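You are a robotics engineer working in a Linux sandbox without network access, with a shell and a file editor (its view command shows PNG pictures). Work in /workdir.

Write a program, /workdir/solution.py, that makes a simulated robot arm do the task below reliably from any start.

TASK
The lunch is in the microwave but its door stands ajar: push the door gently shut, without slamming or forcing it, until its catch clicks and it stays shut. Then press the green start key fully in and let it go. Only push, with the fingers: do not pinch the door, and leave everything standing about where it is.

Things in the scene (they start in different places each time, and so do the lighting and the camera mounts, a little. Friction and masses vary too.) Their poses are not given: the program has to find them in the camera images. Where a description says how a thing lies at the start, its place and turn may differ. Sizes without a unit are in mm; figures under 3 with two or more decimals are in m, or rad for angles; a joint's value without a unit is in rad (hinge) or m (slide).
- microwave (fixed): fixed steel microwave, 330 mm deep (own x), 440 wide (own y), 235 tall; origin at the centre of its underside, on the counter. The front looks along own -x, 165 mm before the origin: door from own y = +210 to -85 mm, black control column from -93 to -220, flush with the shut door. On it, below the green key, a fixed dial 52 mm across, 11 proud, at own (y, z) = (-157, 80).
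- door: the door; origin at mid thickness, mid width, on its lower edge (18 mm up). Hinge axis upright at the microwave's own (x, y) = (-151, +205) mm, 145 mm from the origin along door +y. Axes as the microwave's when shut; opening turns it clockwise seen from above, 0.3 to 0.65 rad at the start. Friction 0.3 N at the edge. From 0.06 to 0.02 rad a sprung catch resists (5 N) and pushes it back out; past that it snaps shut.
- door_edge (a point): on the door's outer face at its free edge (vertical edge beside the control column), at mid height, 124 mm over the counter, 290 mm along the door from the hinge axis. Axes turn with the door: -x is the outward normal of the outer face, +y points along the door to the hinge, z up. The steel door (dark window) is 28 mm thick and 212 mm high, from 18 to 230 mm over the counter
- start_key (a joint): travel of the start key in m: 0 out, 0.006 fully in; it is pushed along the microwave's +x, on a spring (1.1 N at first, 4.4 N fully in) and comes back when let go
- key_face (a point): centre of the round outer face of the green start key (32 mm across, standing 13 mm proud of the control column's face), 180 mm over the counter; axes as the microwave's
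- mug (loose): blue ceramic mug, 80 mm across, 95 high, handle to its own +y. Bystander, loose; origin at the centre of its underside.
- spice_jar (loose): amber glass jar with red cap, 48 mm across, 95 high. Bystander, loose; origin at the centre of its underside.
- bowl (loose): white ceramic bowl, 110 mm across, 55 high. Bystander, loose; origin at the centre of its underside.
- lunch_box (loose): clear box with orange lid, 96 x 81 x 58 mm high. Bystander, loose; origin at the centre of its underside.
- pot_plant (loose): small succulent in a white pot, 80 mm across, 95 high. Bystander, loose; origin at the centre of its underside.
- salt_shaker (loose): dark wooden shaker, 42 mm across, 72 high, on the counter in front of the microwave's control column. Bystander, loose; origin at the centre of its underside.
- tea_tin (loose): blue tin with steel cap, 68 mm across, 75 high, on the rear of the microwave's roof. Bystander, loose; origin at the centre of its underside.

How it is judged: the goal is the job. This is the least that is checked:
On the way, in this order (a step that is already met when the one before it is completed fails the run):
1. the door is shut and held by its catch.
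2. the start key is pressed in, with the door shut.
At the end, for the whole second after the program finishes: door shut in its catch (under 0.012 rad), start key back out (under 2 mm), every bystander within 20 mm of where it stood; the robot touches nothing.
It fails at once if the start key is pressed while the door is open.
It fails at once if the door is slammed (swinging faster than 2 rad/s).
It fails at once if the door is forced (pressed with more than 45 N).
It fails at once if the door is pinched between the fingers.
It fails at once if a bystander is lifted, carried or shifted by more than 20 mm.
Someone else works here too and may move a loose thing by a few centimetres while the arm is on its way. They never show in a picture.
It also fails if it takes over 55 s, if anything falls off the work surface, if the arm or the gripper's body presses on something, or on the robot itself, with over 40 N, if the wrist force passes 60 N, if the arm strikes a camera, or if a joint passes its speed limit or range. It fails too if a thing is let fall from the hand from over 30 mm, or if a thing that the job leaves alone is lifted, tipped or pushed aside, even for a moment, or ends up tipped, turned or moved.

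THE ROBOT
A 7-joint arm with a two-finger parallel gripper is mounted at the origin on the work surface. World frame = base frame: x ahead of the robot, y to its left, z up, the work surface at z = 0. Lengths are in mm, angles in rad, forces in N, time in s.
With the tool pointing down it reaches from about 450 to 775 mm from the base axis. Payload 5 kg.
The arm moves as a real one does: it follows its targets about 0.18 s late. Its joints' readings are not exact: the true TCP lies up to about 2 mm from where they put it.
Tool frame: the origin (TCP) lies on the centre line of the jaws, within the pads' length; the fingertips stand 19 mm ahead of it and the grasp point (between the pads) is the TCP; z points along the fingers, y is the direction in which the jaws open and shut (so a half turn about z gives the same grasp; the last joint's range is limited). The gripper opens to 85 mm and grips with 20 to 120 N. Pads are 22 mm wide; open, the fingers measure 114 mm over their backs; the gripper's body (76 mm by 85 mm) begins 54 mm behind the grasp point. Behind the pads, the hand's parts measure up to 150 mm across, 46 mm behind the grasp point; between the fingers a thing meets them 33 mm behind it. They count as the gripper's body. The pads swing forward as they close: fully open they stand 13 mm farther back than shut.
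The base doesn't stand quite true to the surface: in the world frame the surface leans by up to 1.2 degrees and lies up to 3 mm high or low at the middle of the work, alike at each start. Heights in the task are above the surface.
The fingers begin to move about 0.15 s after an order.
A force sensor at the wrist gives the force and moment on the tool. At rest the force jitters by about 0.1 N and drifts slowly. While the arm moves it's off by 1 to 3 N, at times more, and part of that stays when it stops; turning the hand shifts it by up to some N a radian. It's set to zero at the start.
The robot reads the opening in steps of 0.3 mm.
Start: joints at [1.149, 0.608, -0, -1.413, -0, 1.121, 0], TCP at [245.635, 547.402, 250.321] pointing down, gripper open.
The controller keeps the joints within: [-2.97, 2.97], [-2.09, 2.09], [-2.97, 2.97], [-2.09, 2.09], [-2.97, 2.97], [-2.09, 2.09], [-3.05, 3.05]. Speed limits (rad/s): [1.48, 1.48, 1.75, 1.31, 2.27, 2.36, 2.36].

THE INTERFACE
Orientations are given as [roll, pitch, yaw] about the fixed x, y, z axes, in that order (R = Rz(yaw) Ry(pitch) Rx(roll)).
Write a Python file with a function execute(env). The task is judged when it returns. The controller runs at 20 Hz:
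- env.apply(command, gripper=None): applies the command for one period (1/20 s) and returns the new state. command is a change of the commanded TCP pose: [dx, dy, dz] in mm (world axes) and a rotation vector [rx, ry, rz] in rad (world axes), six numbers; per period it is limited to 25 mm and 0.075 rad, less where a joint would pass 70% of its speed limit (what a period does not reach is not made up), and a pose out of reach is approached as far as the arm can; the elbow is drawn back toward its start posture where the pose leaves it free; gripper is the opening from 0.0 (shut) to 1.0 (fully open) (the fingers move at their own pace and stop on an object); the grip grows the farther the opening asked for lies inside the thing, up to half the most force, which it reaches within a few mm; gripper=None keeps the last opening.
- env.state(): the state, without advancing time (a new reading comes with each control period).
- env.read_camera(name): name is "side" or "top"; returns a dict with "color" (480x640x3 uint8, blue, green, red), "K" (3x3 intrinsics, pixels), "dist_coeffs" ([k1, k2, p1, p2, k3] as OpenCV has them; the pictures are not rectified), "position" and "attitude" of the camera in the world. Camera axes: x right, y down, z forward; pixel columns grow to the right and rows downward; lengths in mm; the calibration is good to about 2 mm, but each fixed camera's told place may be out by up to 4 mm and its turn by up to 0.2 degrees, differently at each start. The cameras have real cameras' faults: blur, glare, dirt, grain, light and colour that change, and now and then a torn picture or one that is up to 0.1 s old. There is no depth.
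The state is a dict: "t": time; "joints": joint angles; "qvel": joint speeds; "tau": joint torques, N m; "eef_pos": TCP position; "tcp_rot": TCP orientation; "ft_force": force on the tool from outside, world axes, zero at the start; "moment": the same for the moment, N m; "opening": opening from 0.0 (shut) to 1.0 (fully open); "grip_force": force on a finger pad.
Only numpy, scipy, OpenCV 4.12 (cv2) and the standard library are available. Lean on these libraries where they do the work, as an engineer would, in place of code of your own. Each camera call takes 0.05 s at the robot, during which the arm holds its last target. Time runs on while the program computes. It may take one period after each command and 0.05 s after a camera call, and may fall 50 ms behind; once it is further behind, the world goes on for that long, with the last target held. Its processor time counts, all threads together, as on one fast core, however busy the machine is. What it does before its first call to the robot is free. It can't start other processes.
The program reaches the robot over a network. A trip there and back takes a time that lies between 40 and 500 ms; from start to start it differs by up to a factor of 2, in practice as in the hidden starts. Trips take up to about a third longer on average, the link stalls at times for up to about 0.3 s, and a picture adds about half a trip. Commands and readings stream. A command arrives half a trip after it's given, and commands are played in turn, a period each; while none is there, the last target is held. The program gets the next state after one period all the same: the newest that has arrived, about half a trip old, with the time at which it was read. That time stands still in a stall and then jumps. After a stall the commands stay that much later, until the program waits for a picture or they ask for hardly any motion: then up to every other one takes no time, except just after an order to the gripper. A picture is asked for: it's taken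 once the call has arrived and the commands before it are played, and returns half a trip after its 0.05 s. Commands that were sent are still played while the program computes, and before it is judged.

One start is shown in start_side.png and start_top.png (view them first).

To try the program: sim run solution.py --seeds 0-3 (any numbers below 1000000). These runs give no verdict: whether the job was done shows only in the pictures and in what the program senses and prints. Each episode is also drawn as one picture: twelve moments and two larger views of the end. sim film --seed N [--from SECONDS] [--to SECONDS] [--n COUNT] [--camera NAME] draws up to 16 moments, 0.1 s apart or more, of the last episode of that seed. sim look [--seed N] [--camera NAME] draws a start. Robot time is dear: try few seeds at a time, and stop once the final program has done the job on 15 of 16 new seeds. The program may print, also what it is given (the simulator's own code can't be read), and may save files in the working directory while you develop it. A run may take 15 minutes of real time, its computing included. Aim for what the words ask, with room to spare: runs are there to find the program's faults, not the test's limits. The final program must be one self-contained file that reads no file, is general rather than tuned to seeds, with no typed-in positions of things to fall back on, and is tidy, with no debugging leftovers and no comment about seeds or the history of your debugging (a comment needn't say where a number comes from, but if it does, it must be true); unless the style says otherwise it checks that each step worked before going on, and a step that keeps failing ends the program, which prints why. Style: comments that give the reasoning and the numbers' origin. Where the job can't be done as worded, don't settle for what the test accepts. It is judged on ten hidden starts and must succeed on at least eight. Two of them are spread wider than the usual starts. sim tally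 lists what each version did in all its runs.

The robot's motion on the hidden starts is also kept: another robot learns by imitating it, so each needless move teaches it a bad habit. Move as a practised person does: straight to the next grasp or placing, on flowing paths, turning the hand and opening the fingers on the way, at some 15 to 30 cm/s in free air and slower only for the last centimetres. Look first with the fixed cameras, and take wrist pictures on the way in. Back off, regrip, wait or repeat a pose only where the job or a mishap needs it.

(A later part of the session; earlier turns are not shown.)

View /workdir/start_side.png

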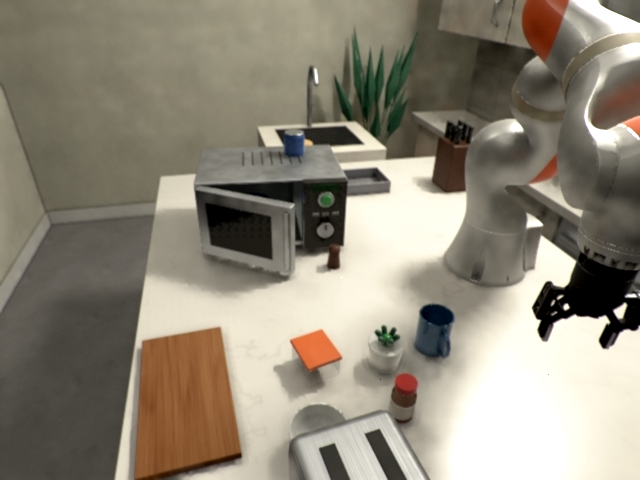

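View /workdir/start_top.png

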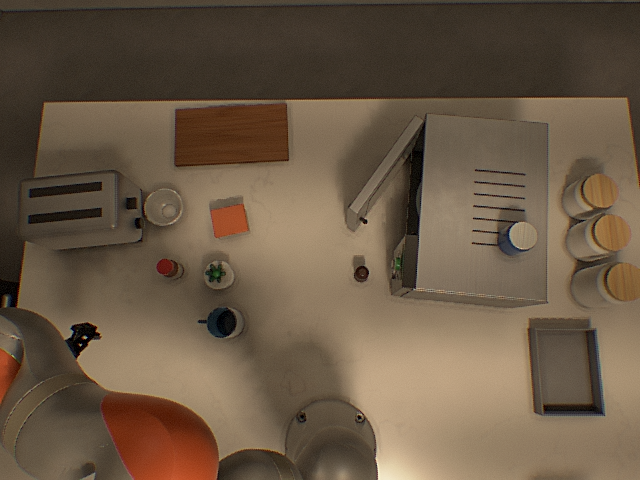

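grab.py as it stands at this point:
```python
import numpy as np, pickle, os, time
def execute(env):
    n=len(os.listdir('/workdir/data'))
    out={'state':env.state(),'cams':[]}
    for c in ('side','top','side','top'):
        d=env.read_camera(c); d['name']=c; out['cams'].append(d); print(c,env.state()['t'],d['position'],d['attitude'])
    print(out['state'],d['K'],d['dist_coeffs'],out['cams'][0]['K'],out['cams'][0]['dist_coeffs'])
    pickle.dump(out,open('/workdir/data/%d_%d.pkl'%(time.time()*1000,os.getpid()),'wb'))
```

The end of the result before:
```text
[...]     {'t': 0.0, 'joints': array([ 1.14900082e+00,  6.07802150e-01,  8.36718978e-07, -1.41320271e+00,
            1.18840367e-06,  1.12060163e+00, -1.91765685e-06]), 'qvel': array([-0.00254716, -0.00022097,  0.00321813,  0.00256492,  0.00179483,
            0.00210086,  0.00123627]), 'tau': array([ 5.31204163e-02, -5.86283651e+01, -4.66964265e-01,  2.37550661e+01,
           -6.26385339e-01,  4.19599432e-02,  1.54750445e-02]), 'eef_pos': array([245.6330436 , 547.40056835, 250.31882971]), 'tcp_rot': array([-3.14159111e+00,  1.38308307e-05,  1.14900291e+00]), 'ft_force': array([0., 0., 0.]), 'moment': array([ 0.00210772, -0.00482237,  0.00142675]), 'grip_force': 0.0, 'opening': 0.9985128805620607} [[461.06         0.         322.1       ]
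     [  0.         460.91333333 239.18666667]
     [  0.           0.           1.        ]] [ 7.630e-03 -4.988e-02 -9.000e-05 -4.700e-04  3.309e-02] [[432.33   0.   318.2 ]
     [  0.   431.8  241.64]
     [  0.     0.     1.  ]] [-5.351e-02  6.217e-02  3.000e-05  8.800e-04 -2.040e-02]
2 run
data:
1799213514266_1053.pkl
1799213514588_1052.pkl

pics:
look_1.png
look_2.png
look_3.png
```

```bash
cd /workdir; sed -i "s/; print(c,env.*//; /print(out/d" grab.py; sim run grab.py --seeds 2-19 | grep -c ran; cat > mont.py <<'E'
import pickle,glob,cv2,numpy as np
F=sorted(glob.glob('data/*.pkl'))
D=[pickle.load(open(f,'rb')) for f in F]
for k,nm in enumerate(('side','top')):
  for p in range(0,len(D),12):
    ims=[d['cams'][k]['color'].copy() for d in D[p:p+12]]
    for i,im in enumerate(ims): cv2.putText(im,str(p+i),(5,30),0,1,(0,255,255),2)
    while len(ims)<12: ims.append(ims[0]*0)
    cv2.imwrite(f'pics/m_{nm}{p}.png',np.vstack([np.hstack(ims[i:i+3]) for i in range(0,12,3)]))
E
python3 mont.py; ls pics
```

```text
18
look_1.png
look_2.png
look_3.png
m_side0.png
m_side12.png
m_top0.png
m_top12.png
```

View /workdir/pics/m_side0.png

View /workdir/pics/m_top0.png

View /workdir/pics/m_side12.png

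View /workdir/pics/m_top12.png

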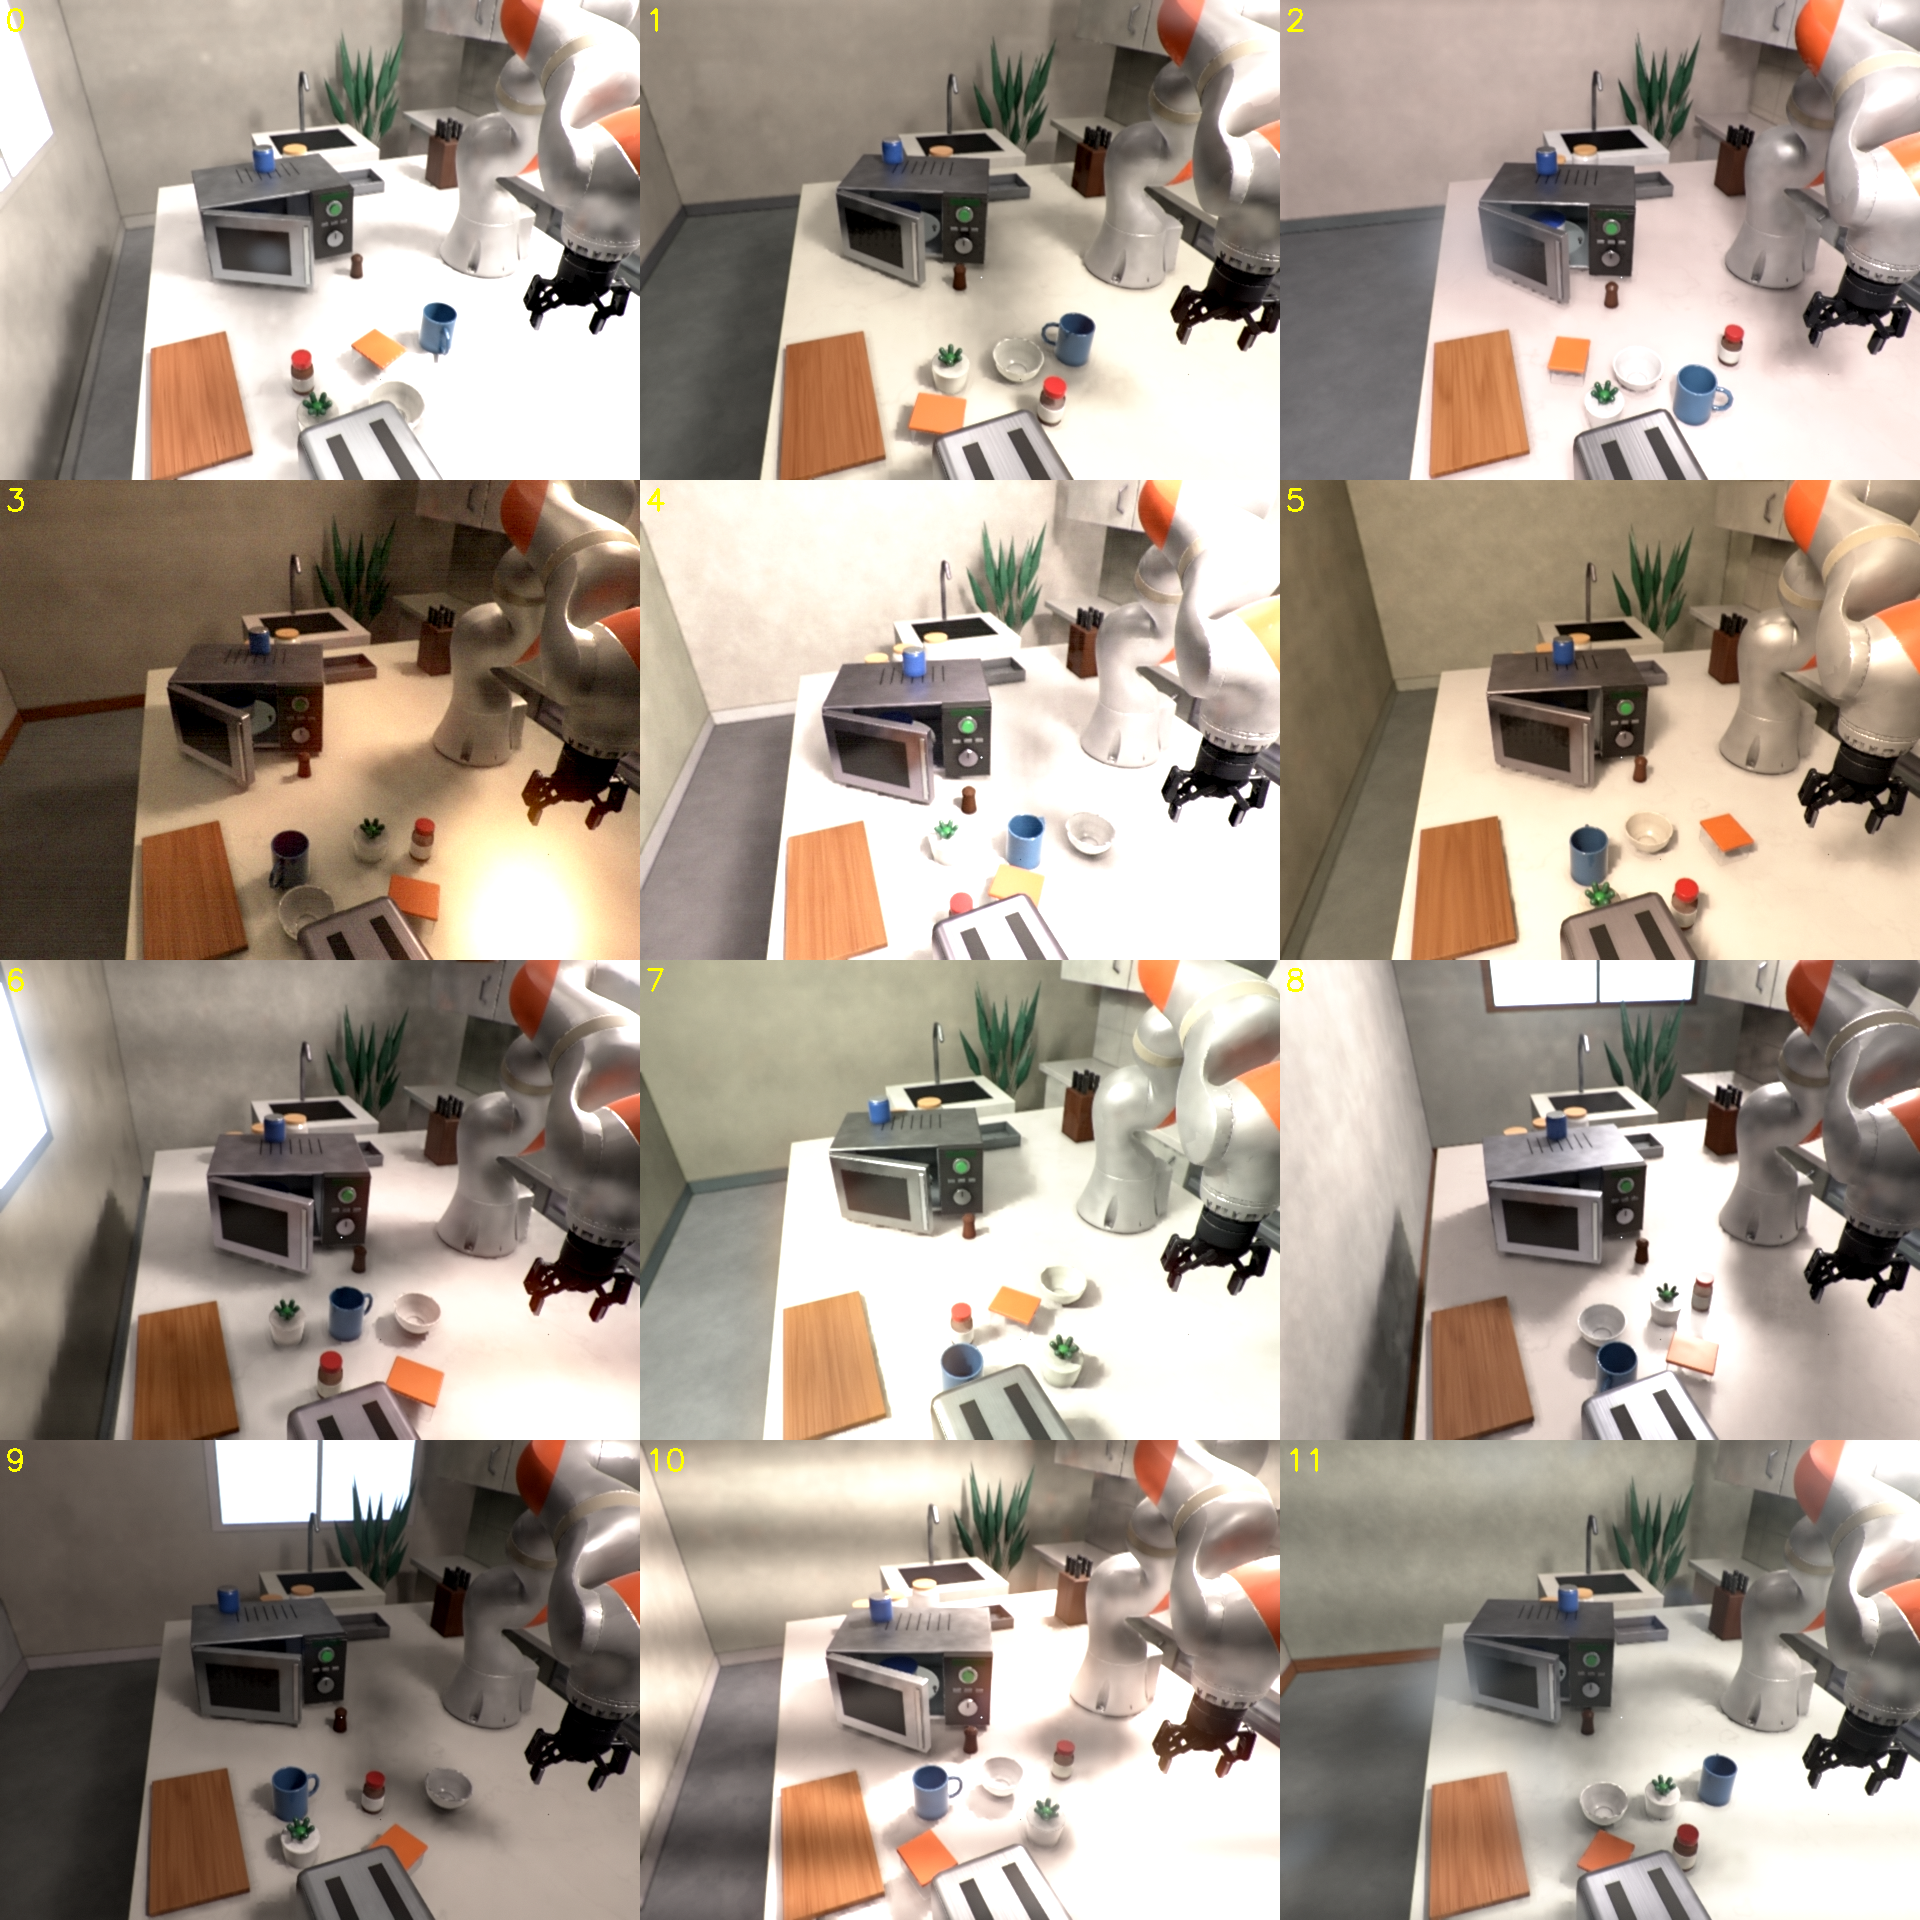

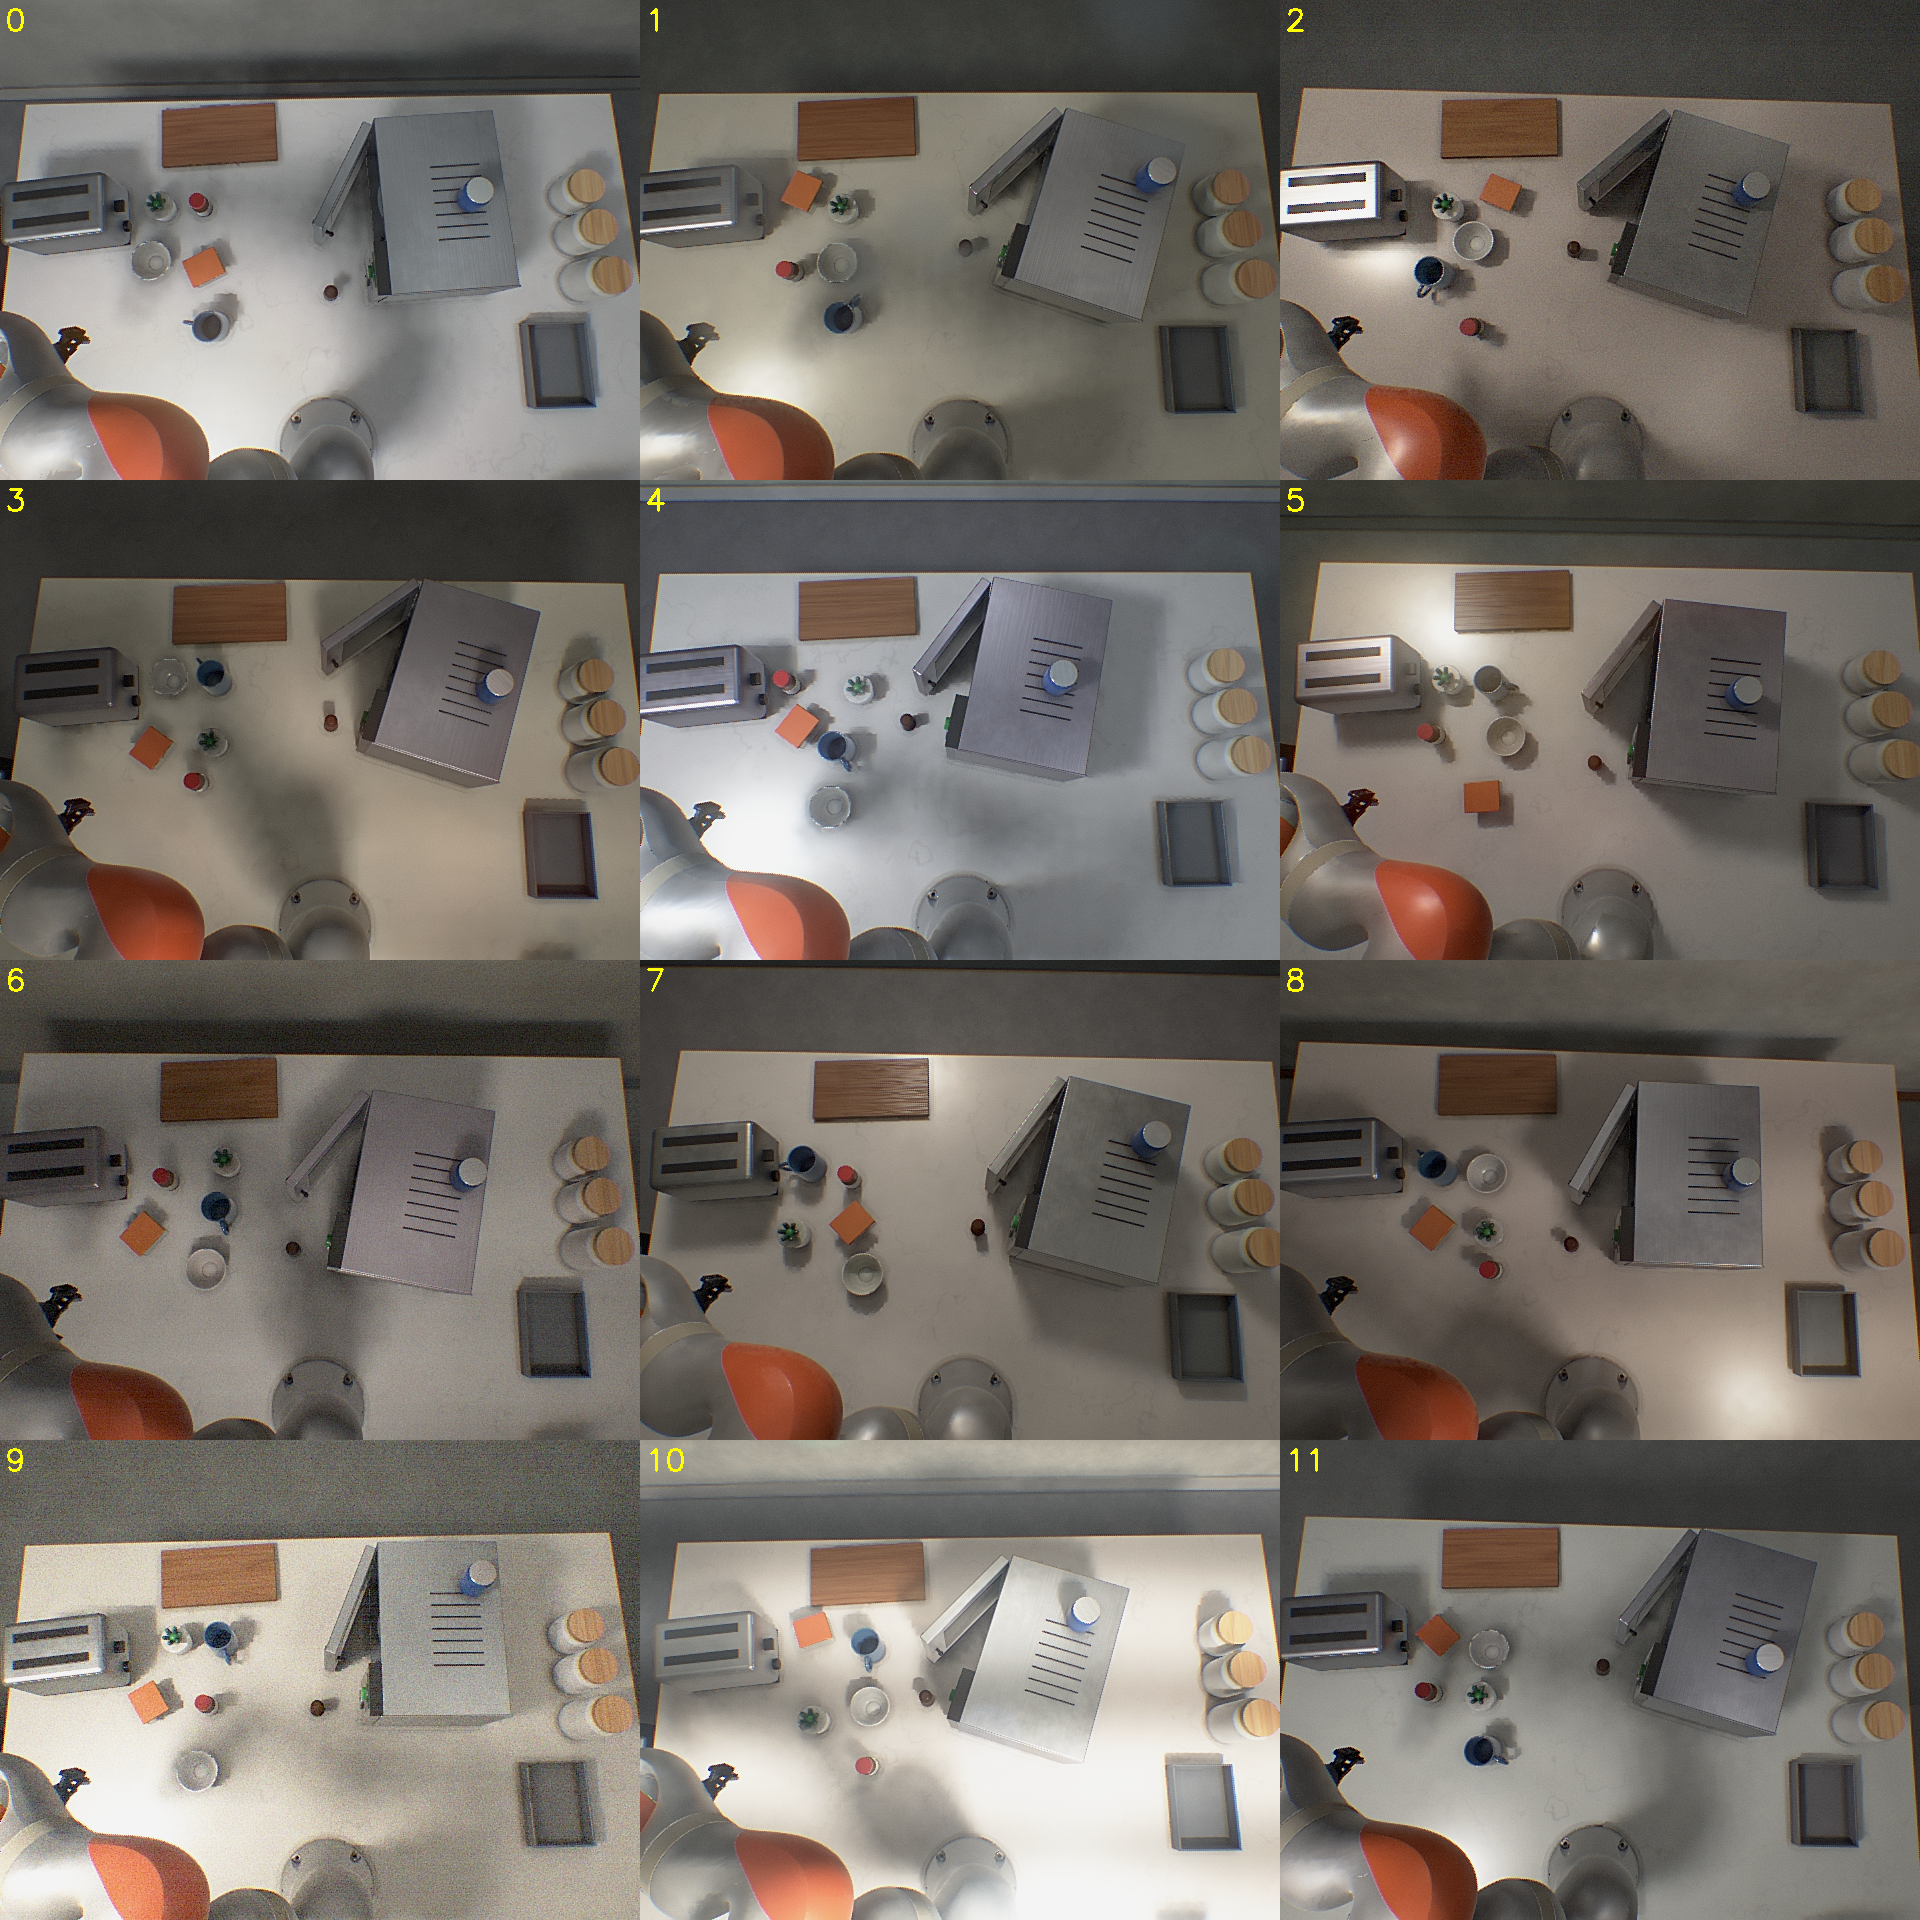

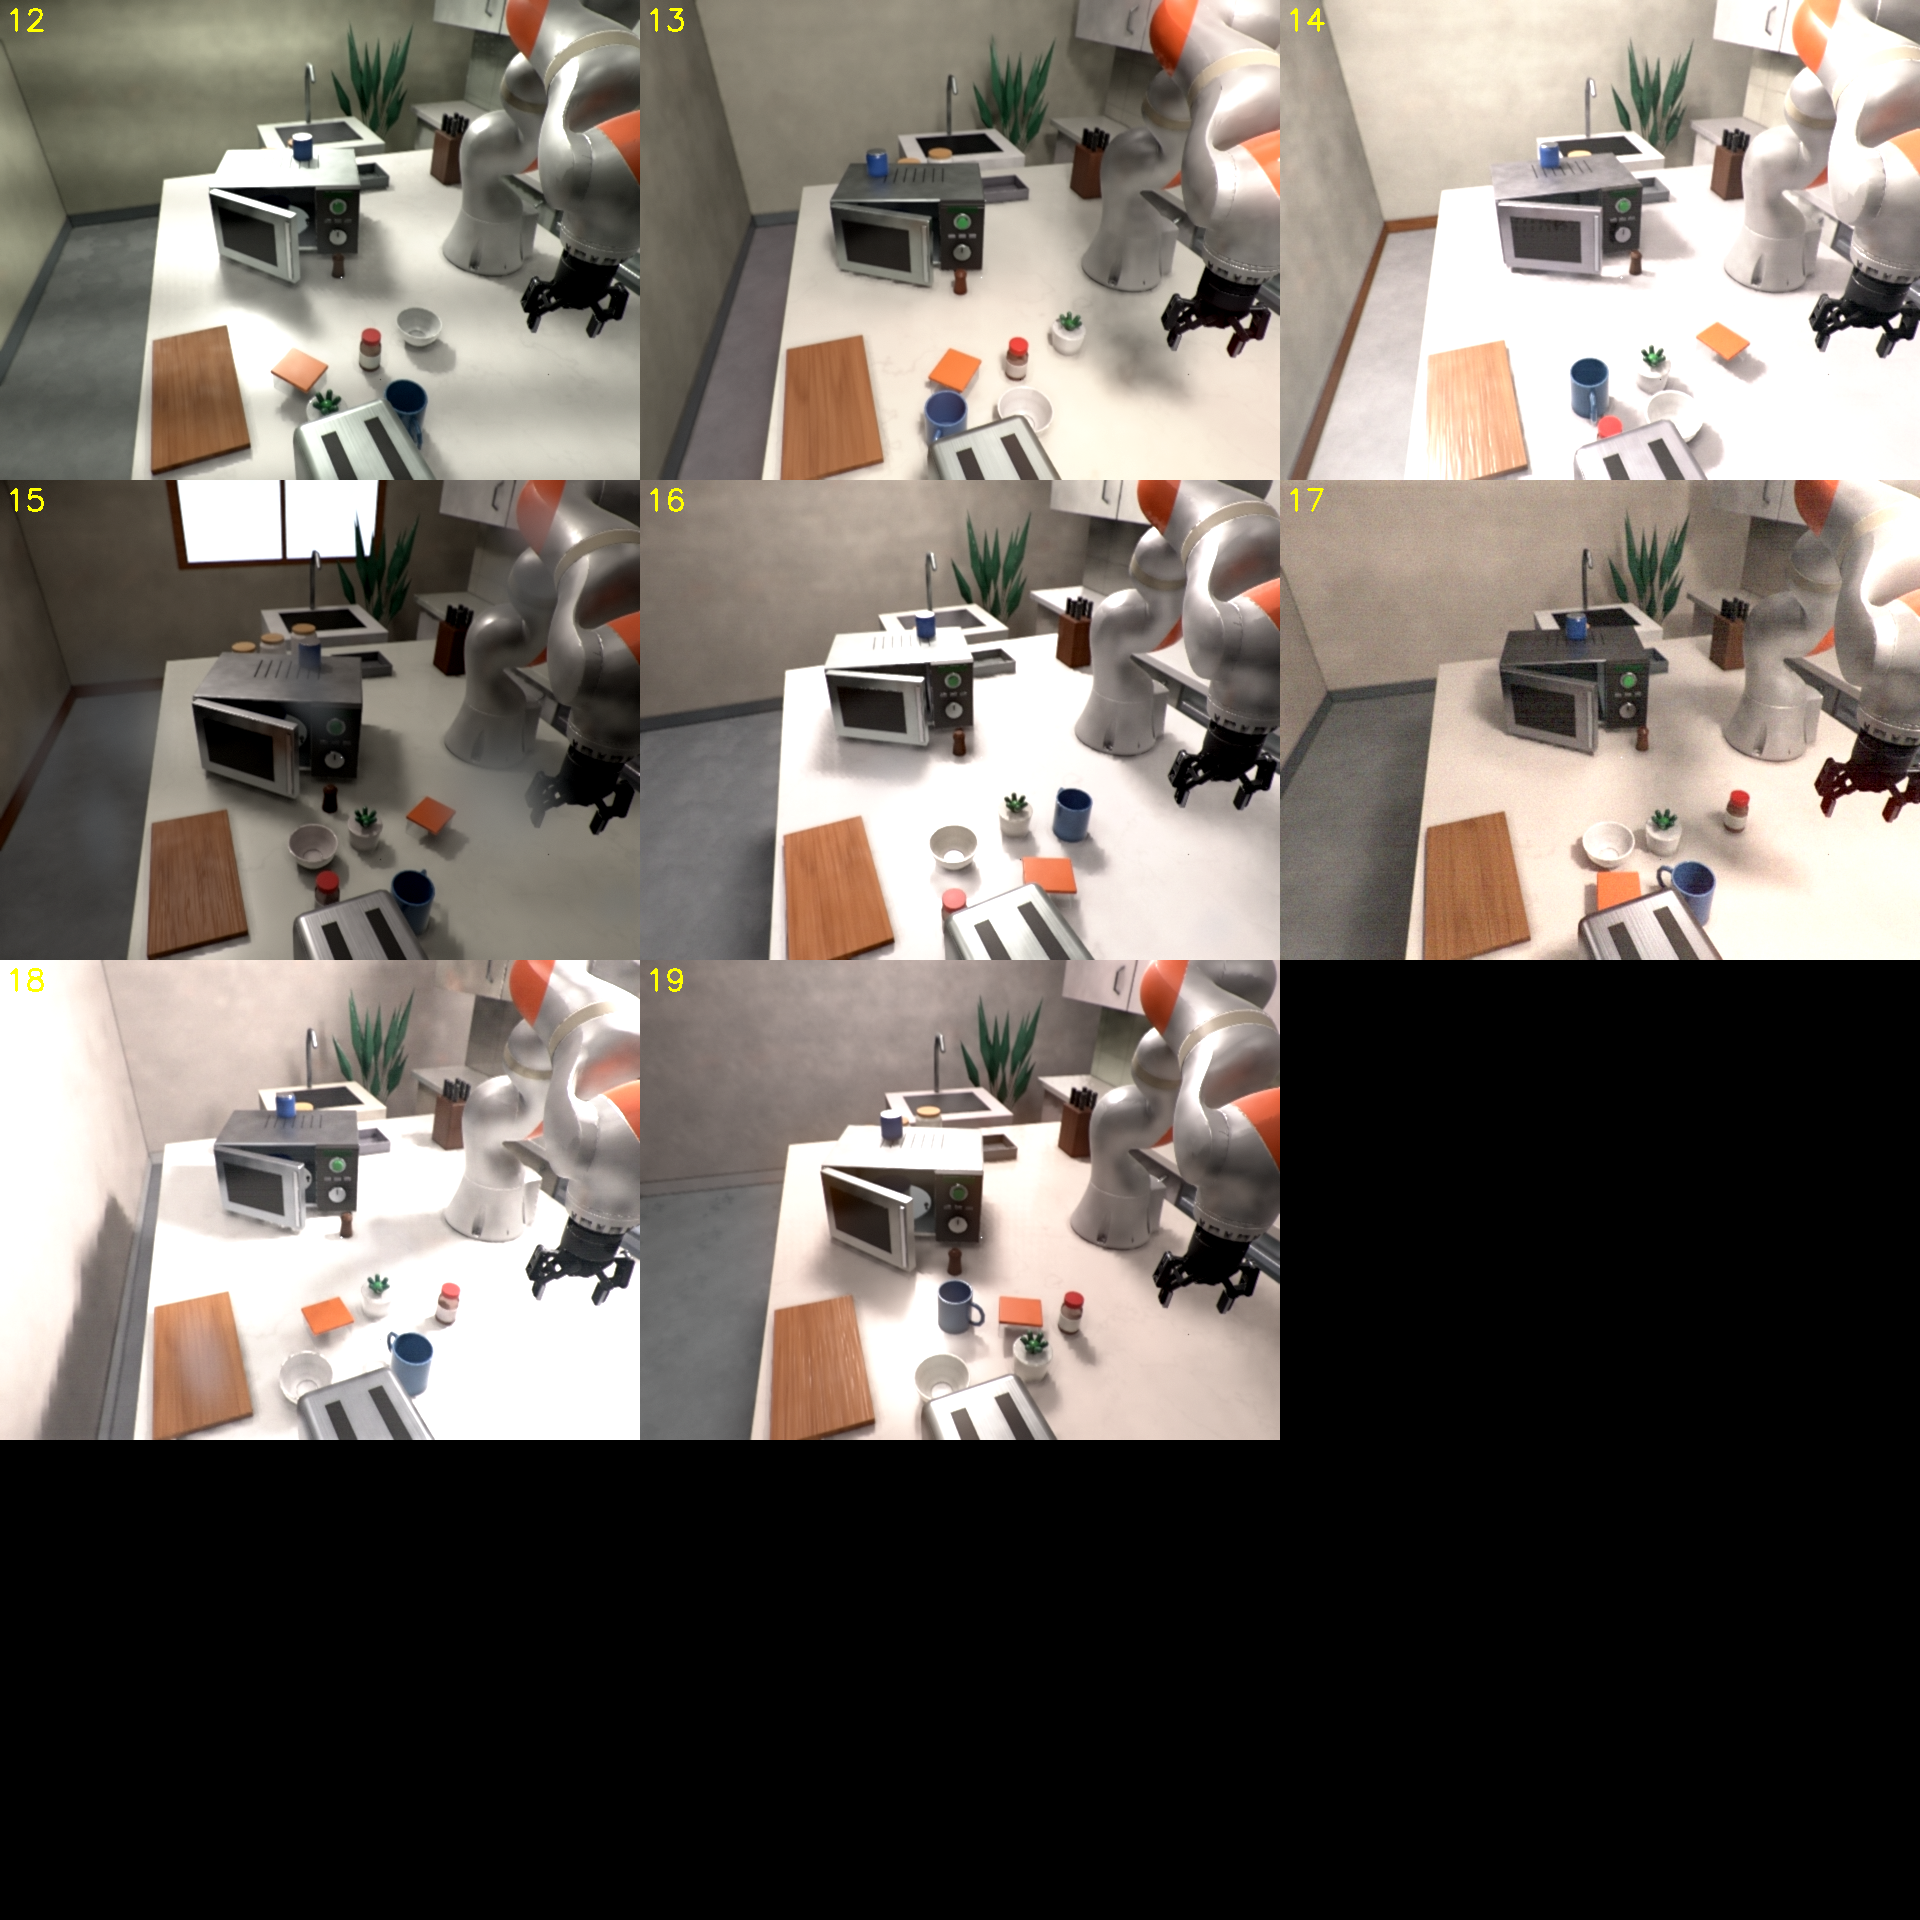

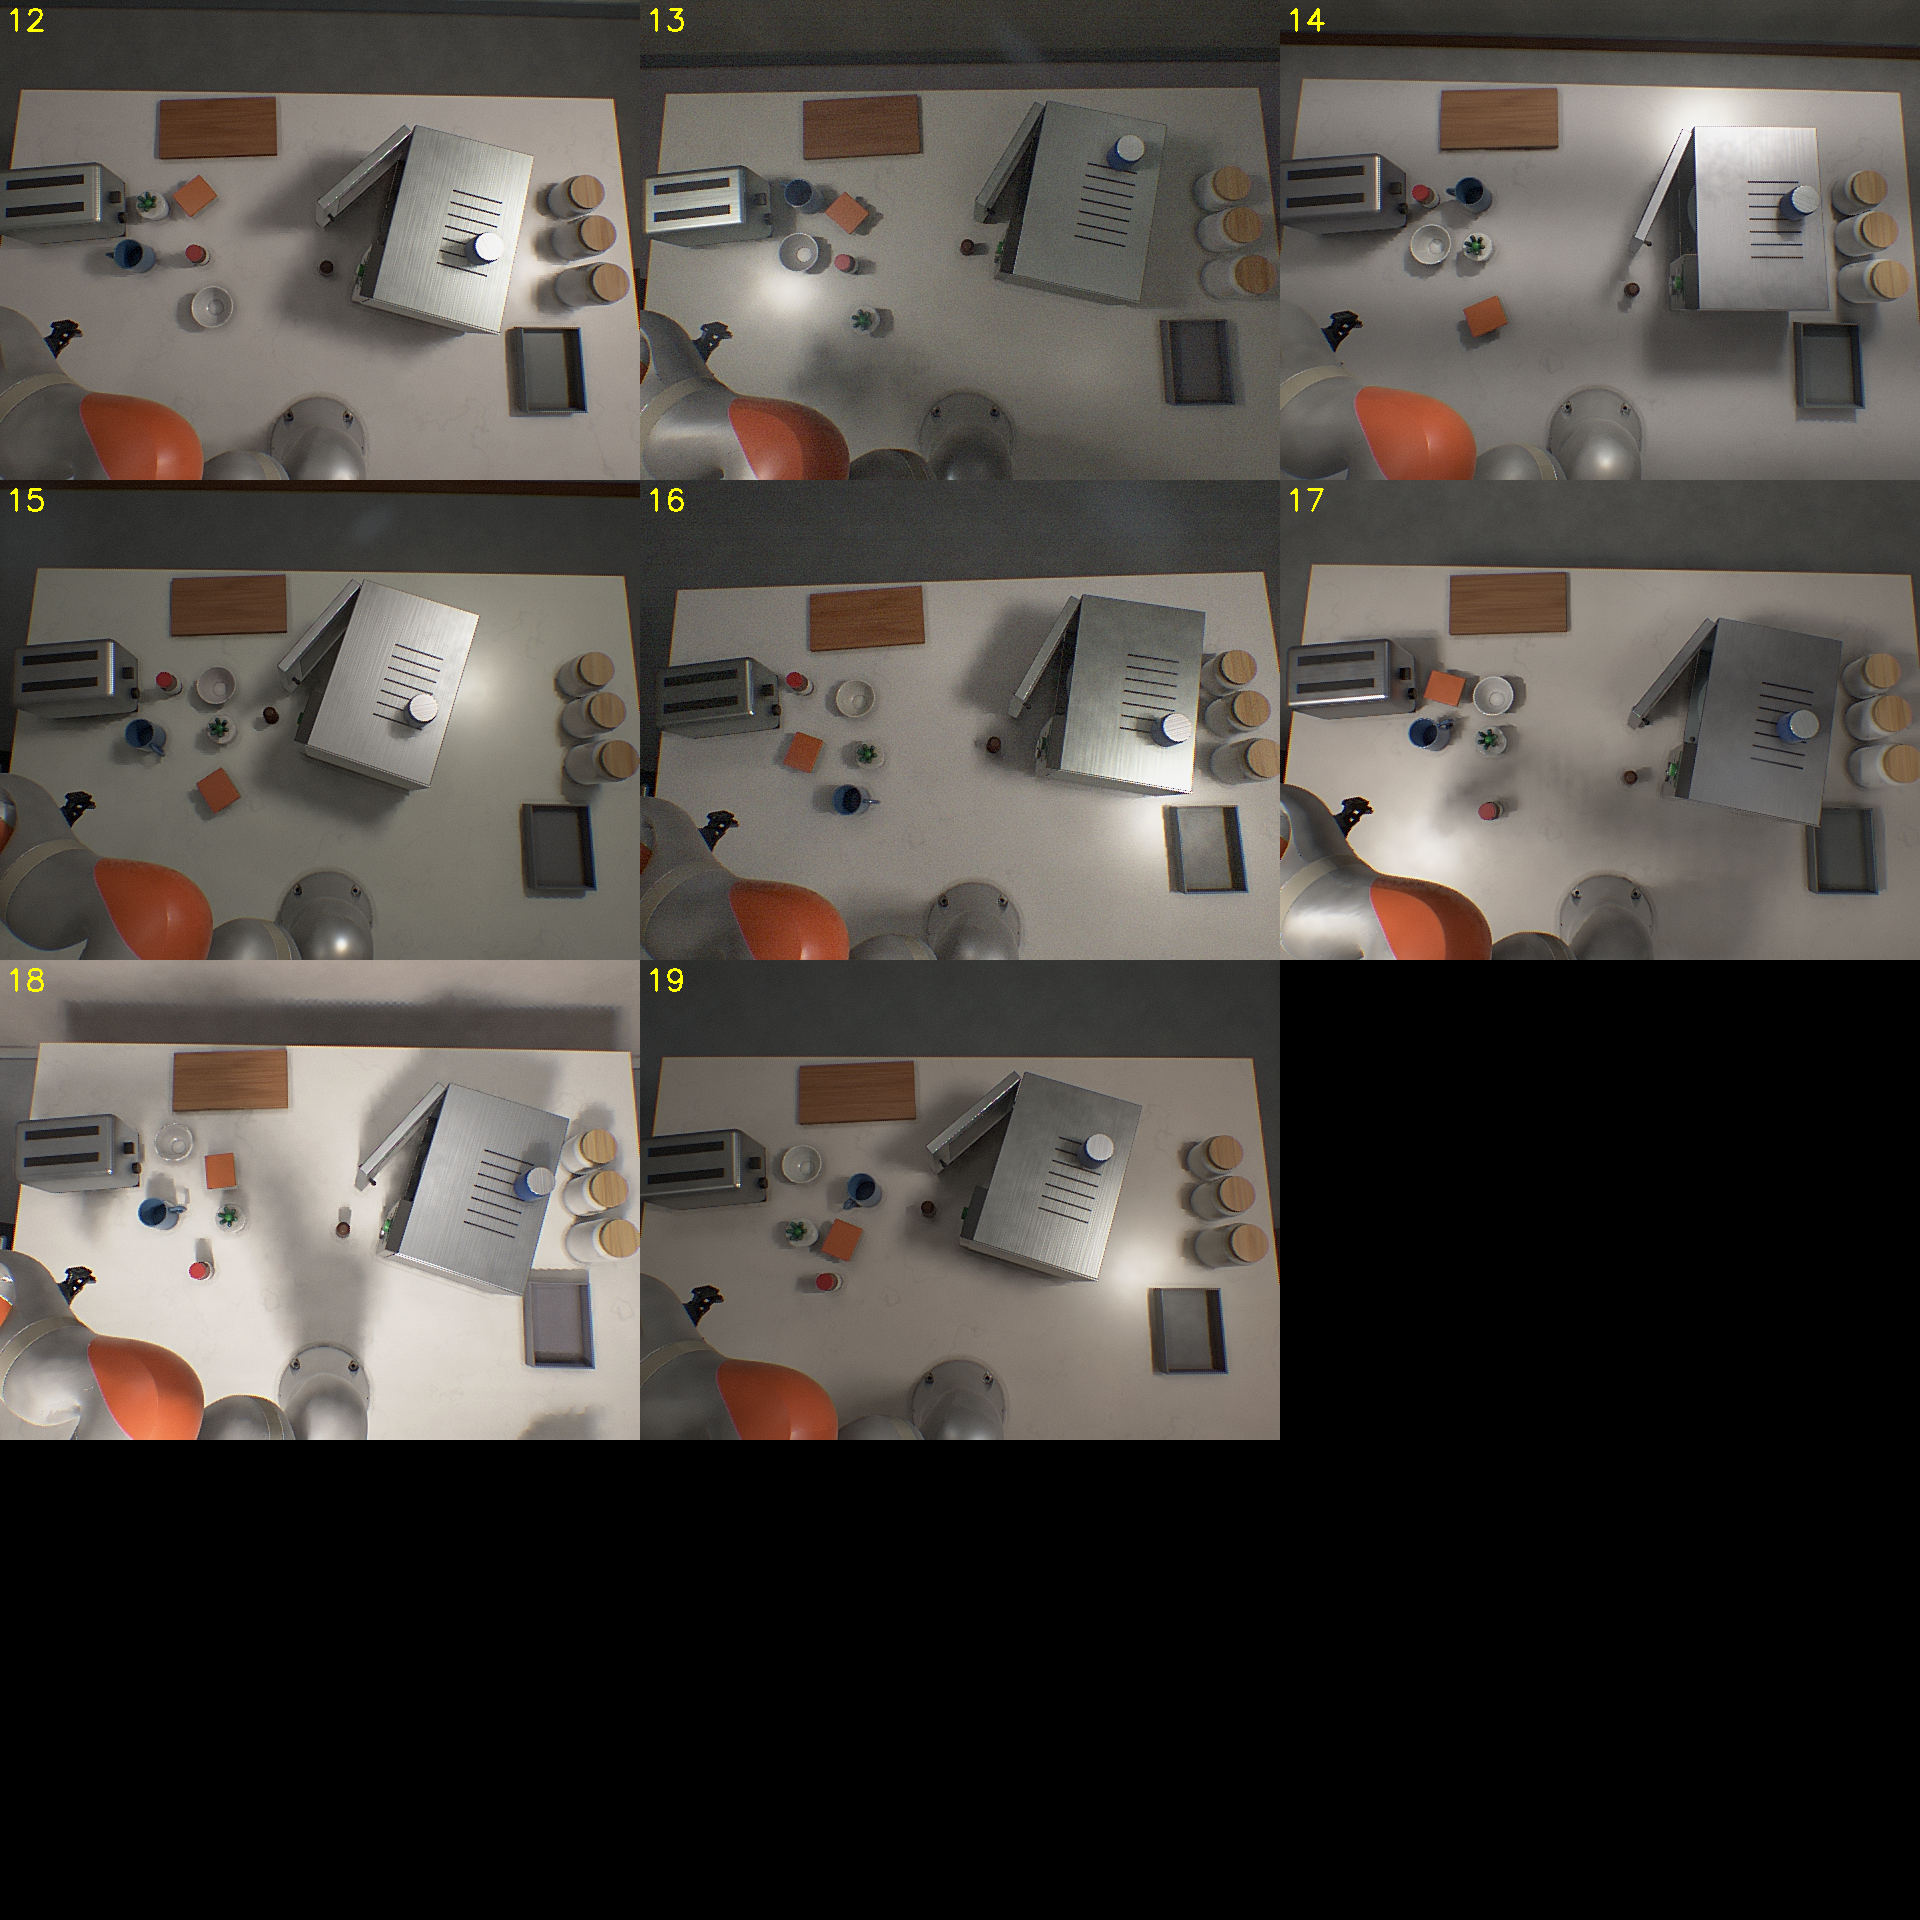

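```bash
cd /workdir; cat > zoom.py <<'E'
import pickle,glob,cv2,numpy as np
F=sorted(glob.glob('data/*.pkl'))
D=[pickle.load(open(f,'rb')) for f in F]
rows=[]
for i in (4,18,12):
    d=D[i]
    s=(d['cams'][0]['color'].astype(float)+d['cams'][2]['color'])/2
    t=(d['cams'][1]['color'].astype(float)+d['cams'][3]['color'])/2
    rows.append(np.hstack([cv2.resize(s[150:330,170:380],None,fx=4,fy=4,interpolation=cv2.INTER_CUBIC),cv2.resize(t[90:330,260:580],None,fx=3,fy=3,interpolation=cv2.INTER_CUBIC)]))
cv2.imwrite('pics/z.png',np.vstack(rows).clip(0,255).astype(np.uint8))
E
python3 zoom.py
```

View /workdir/pics/z.png

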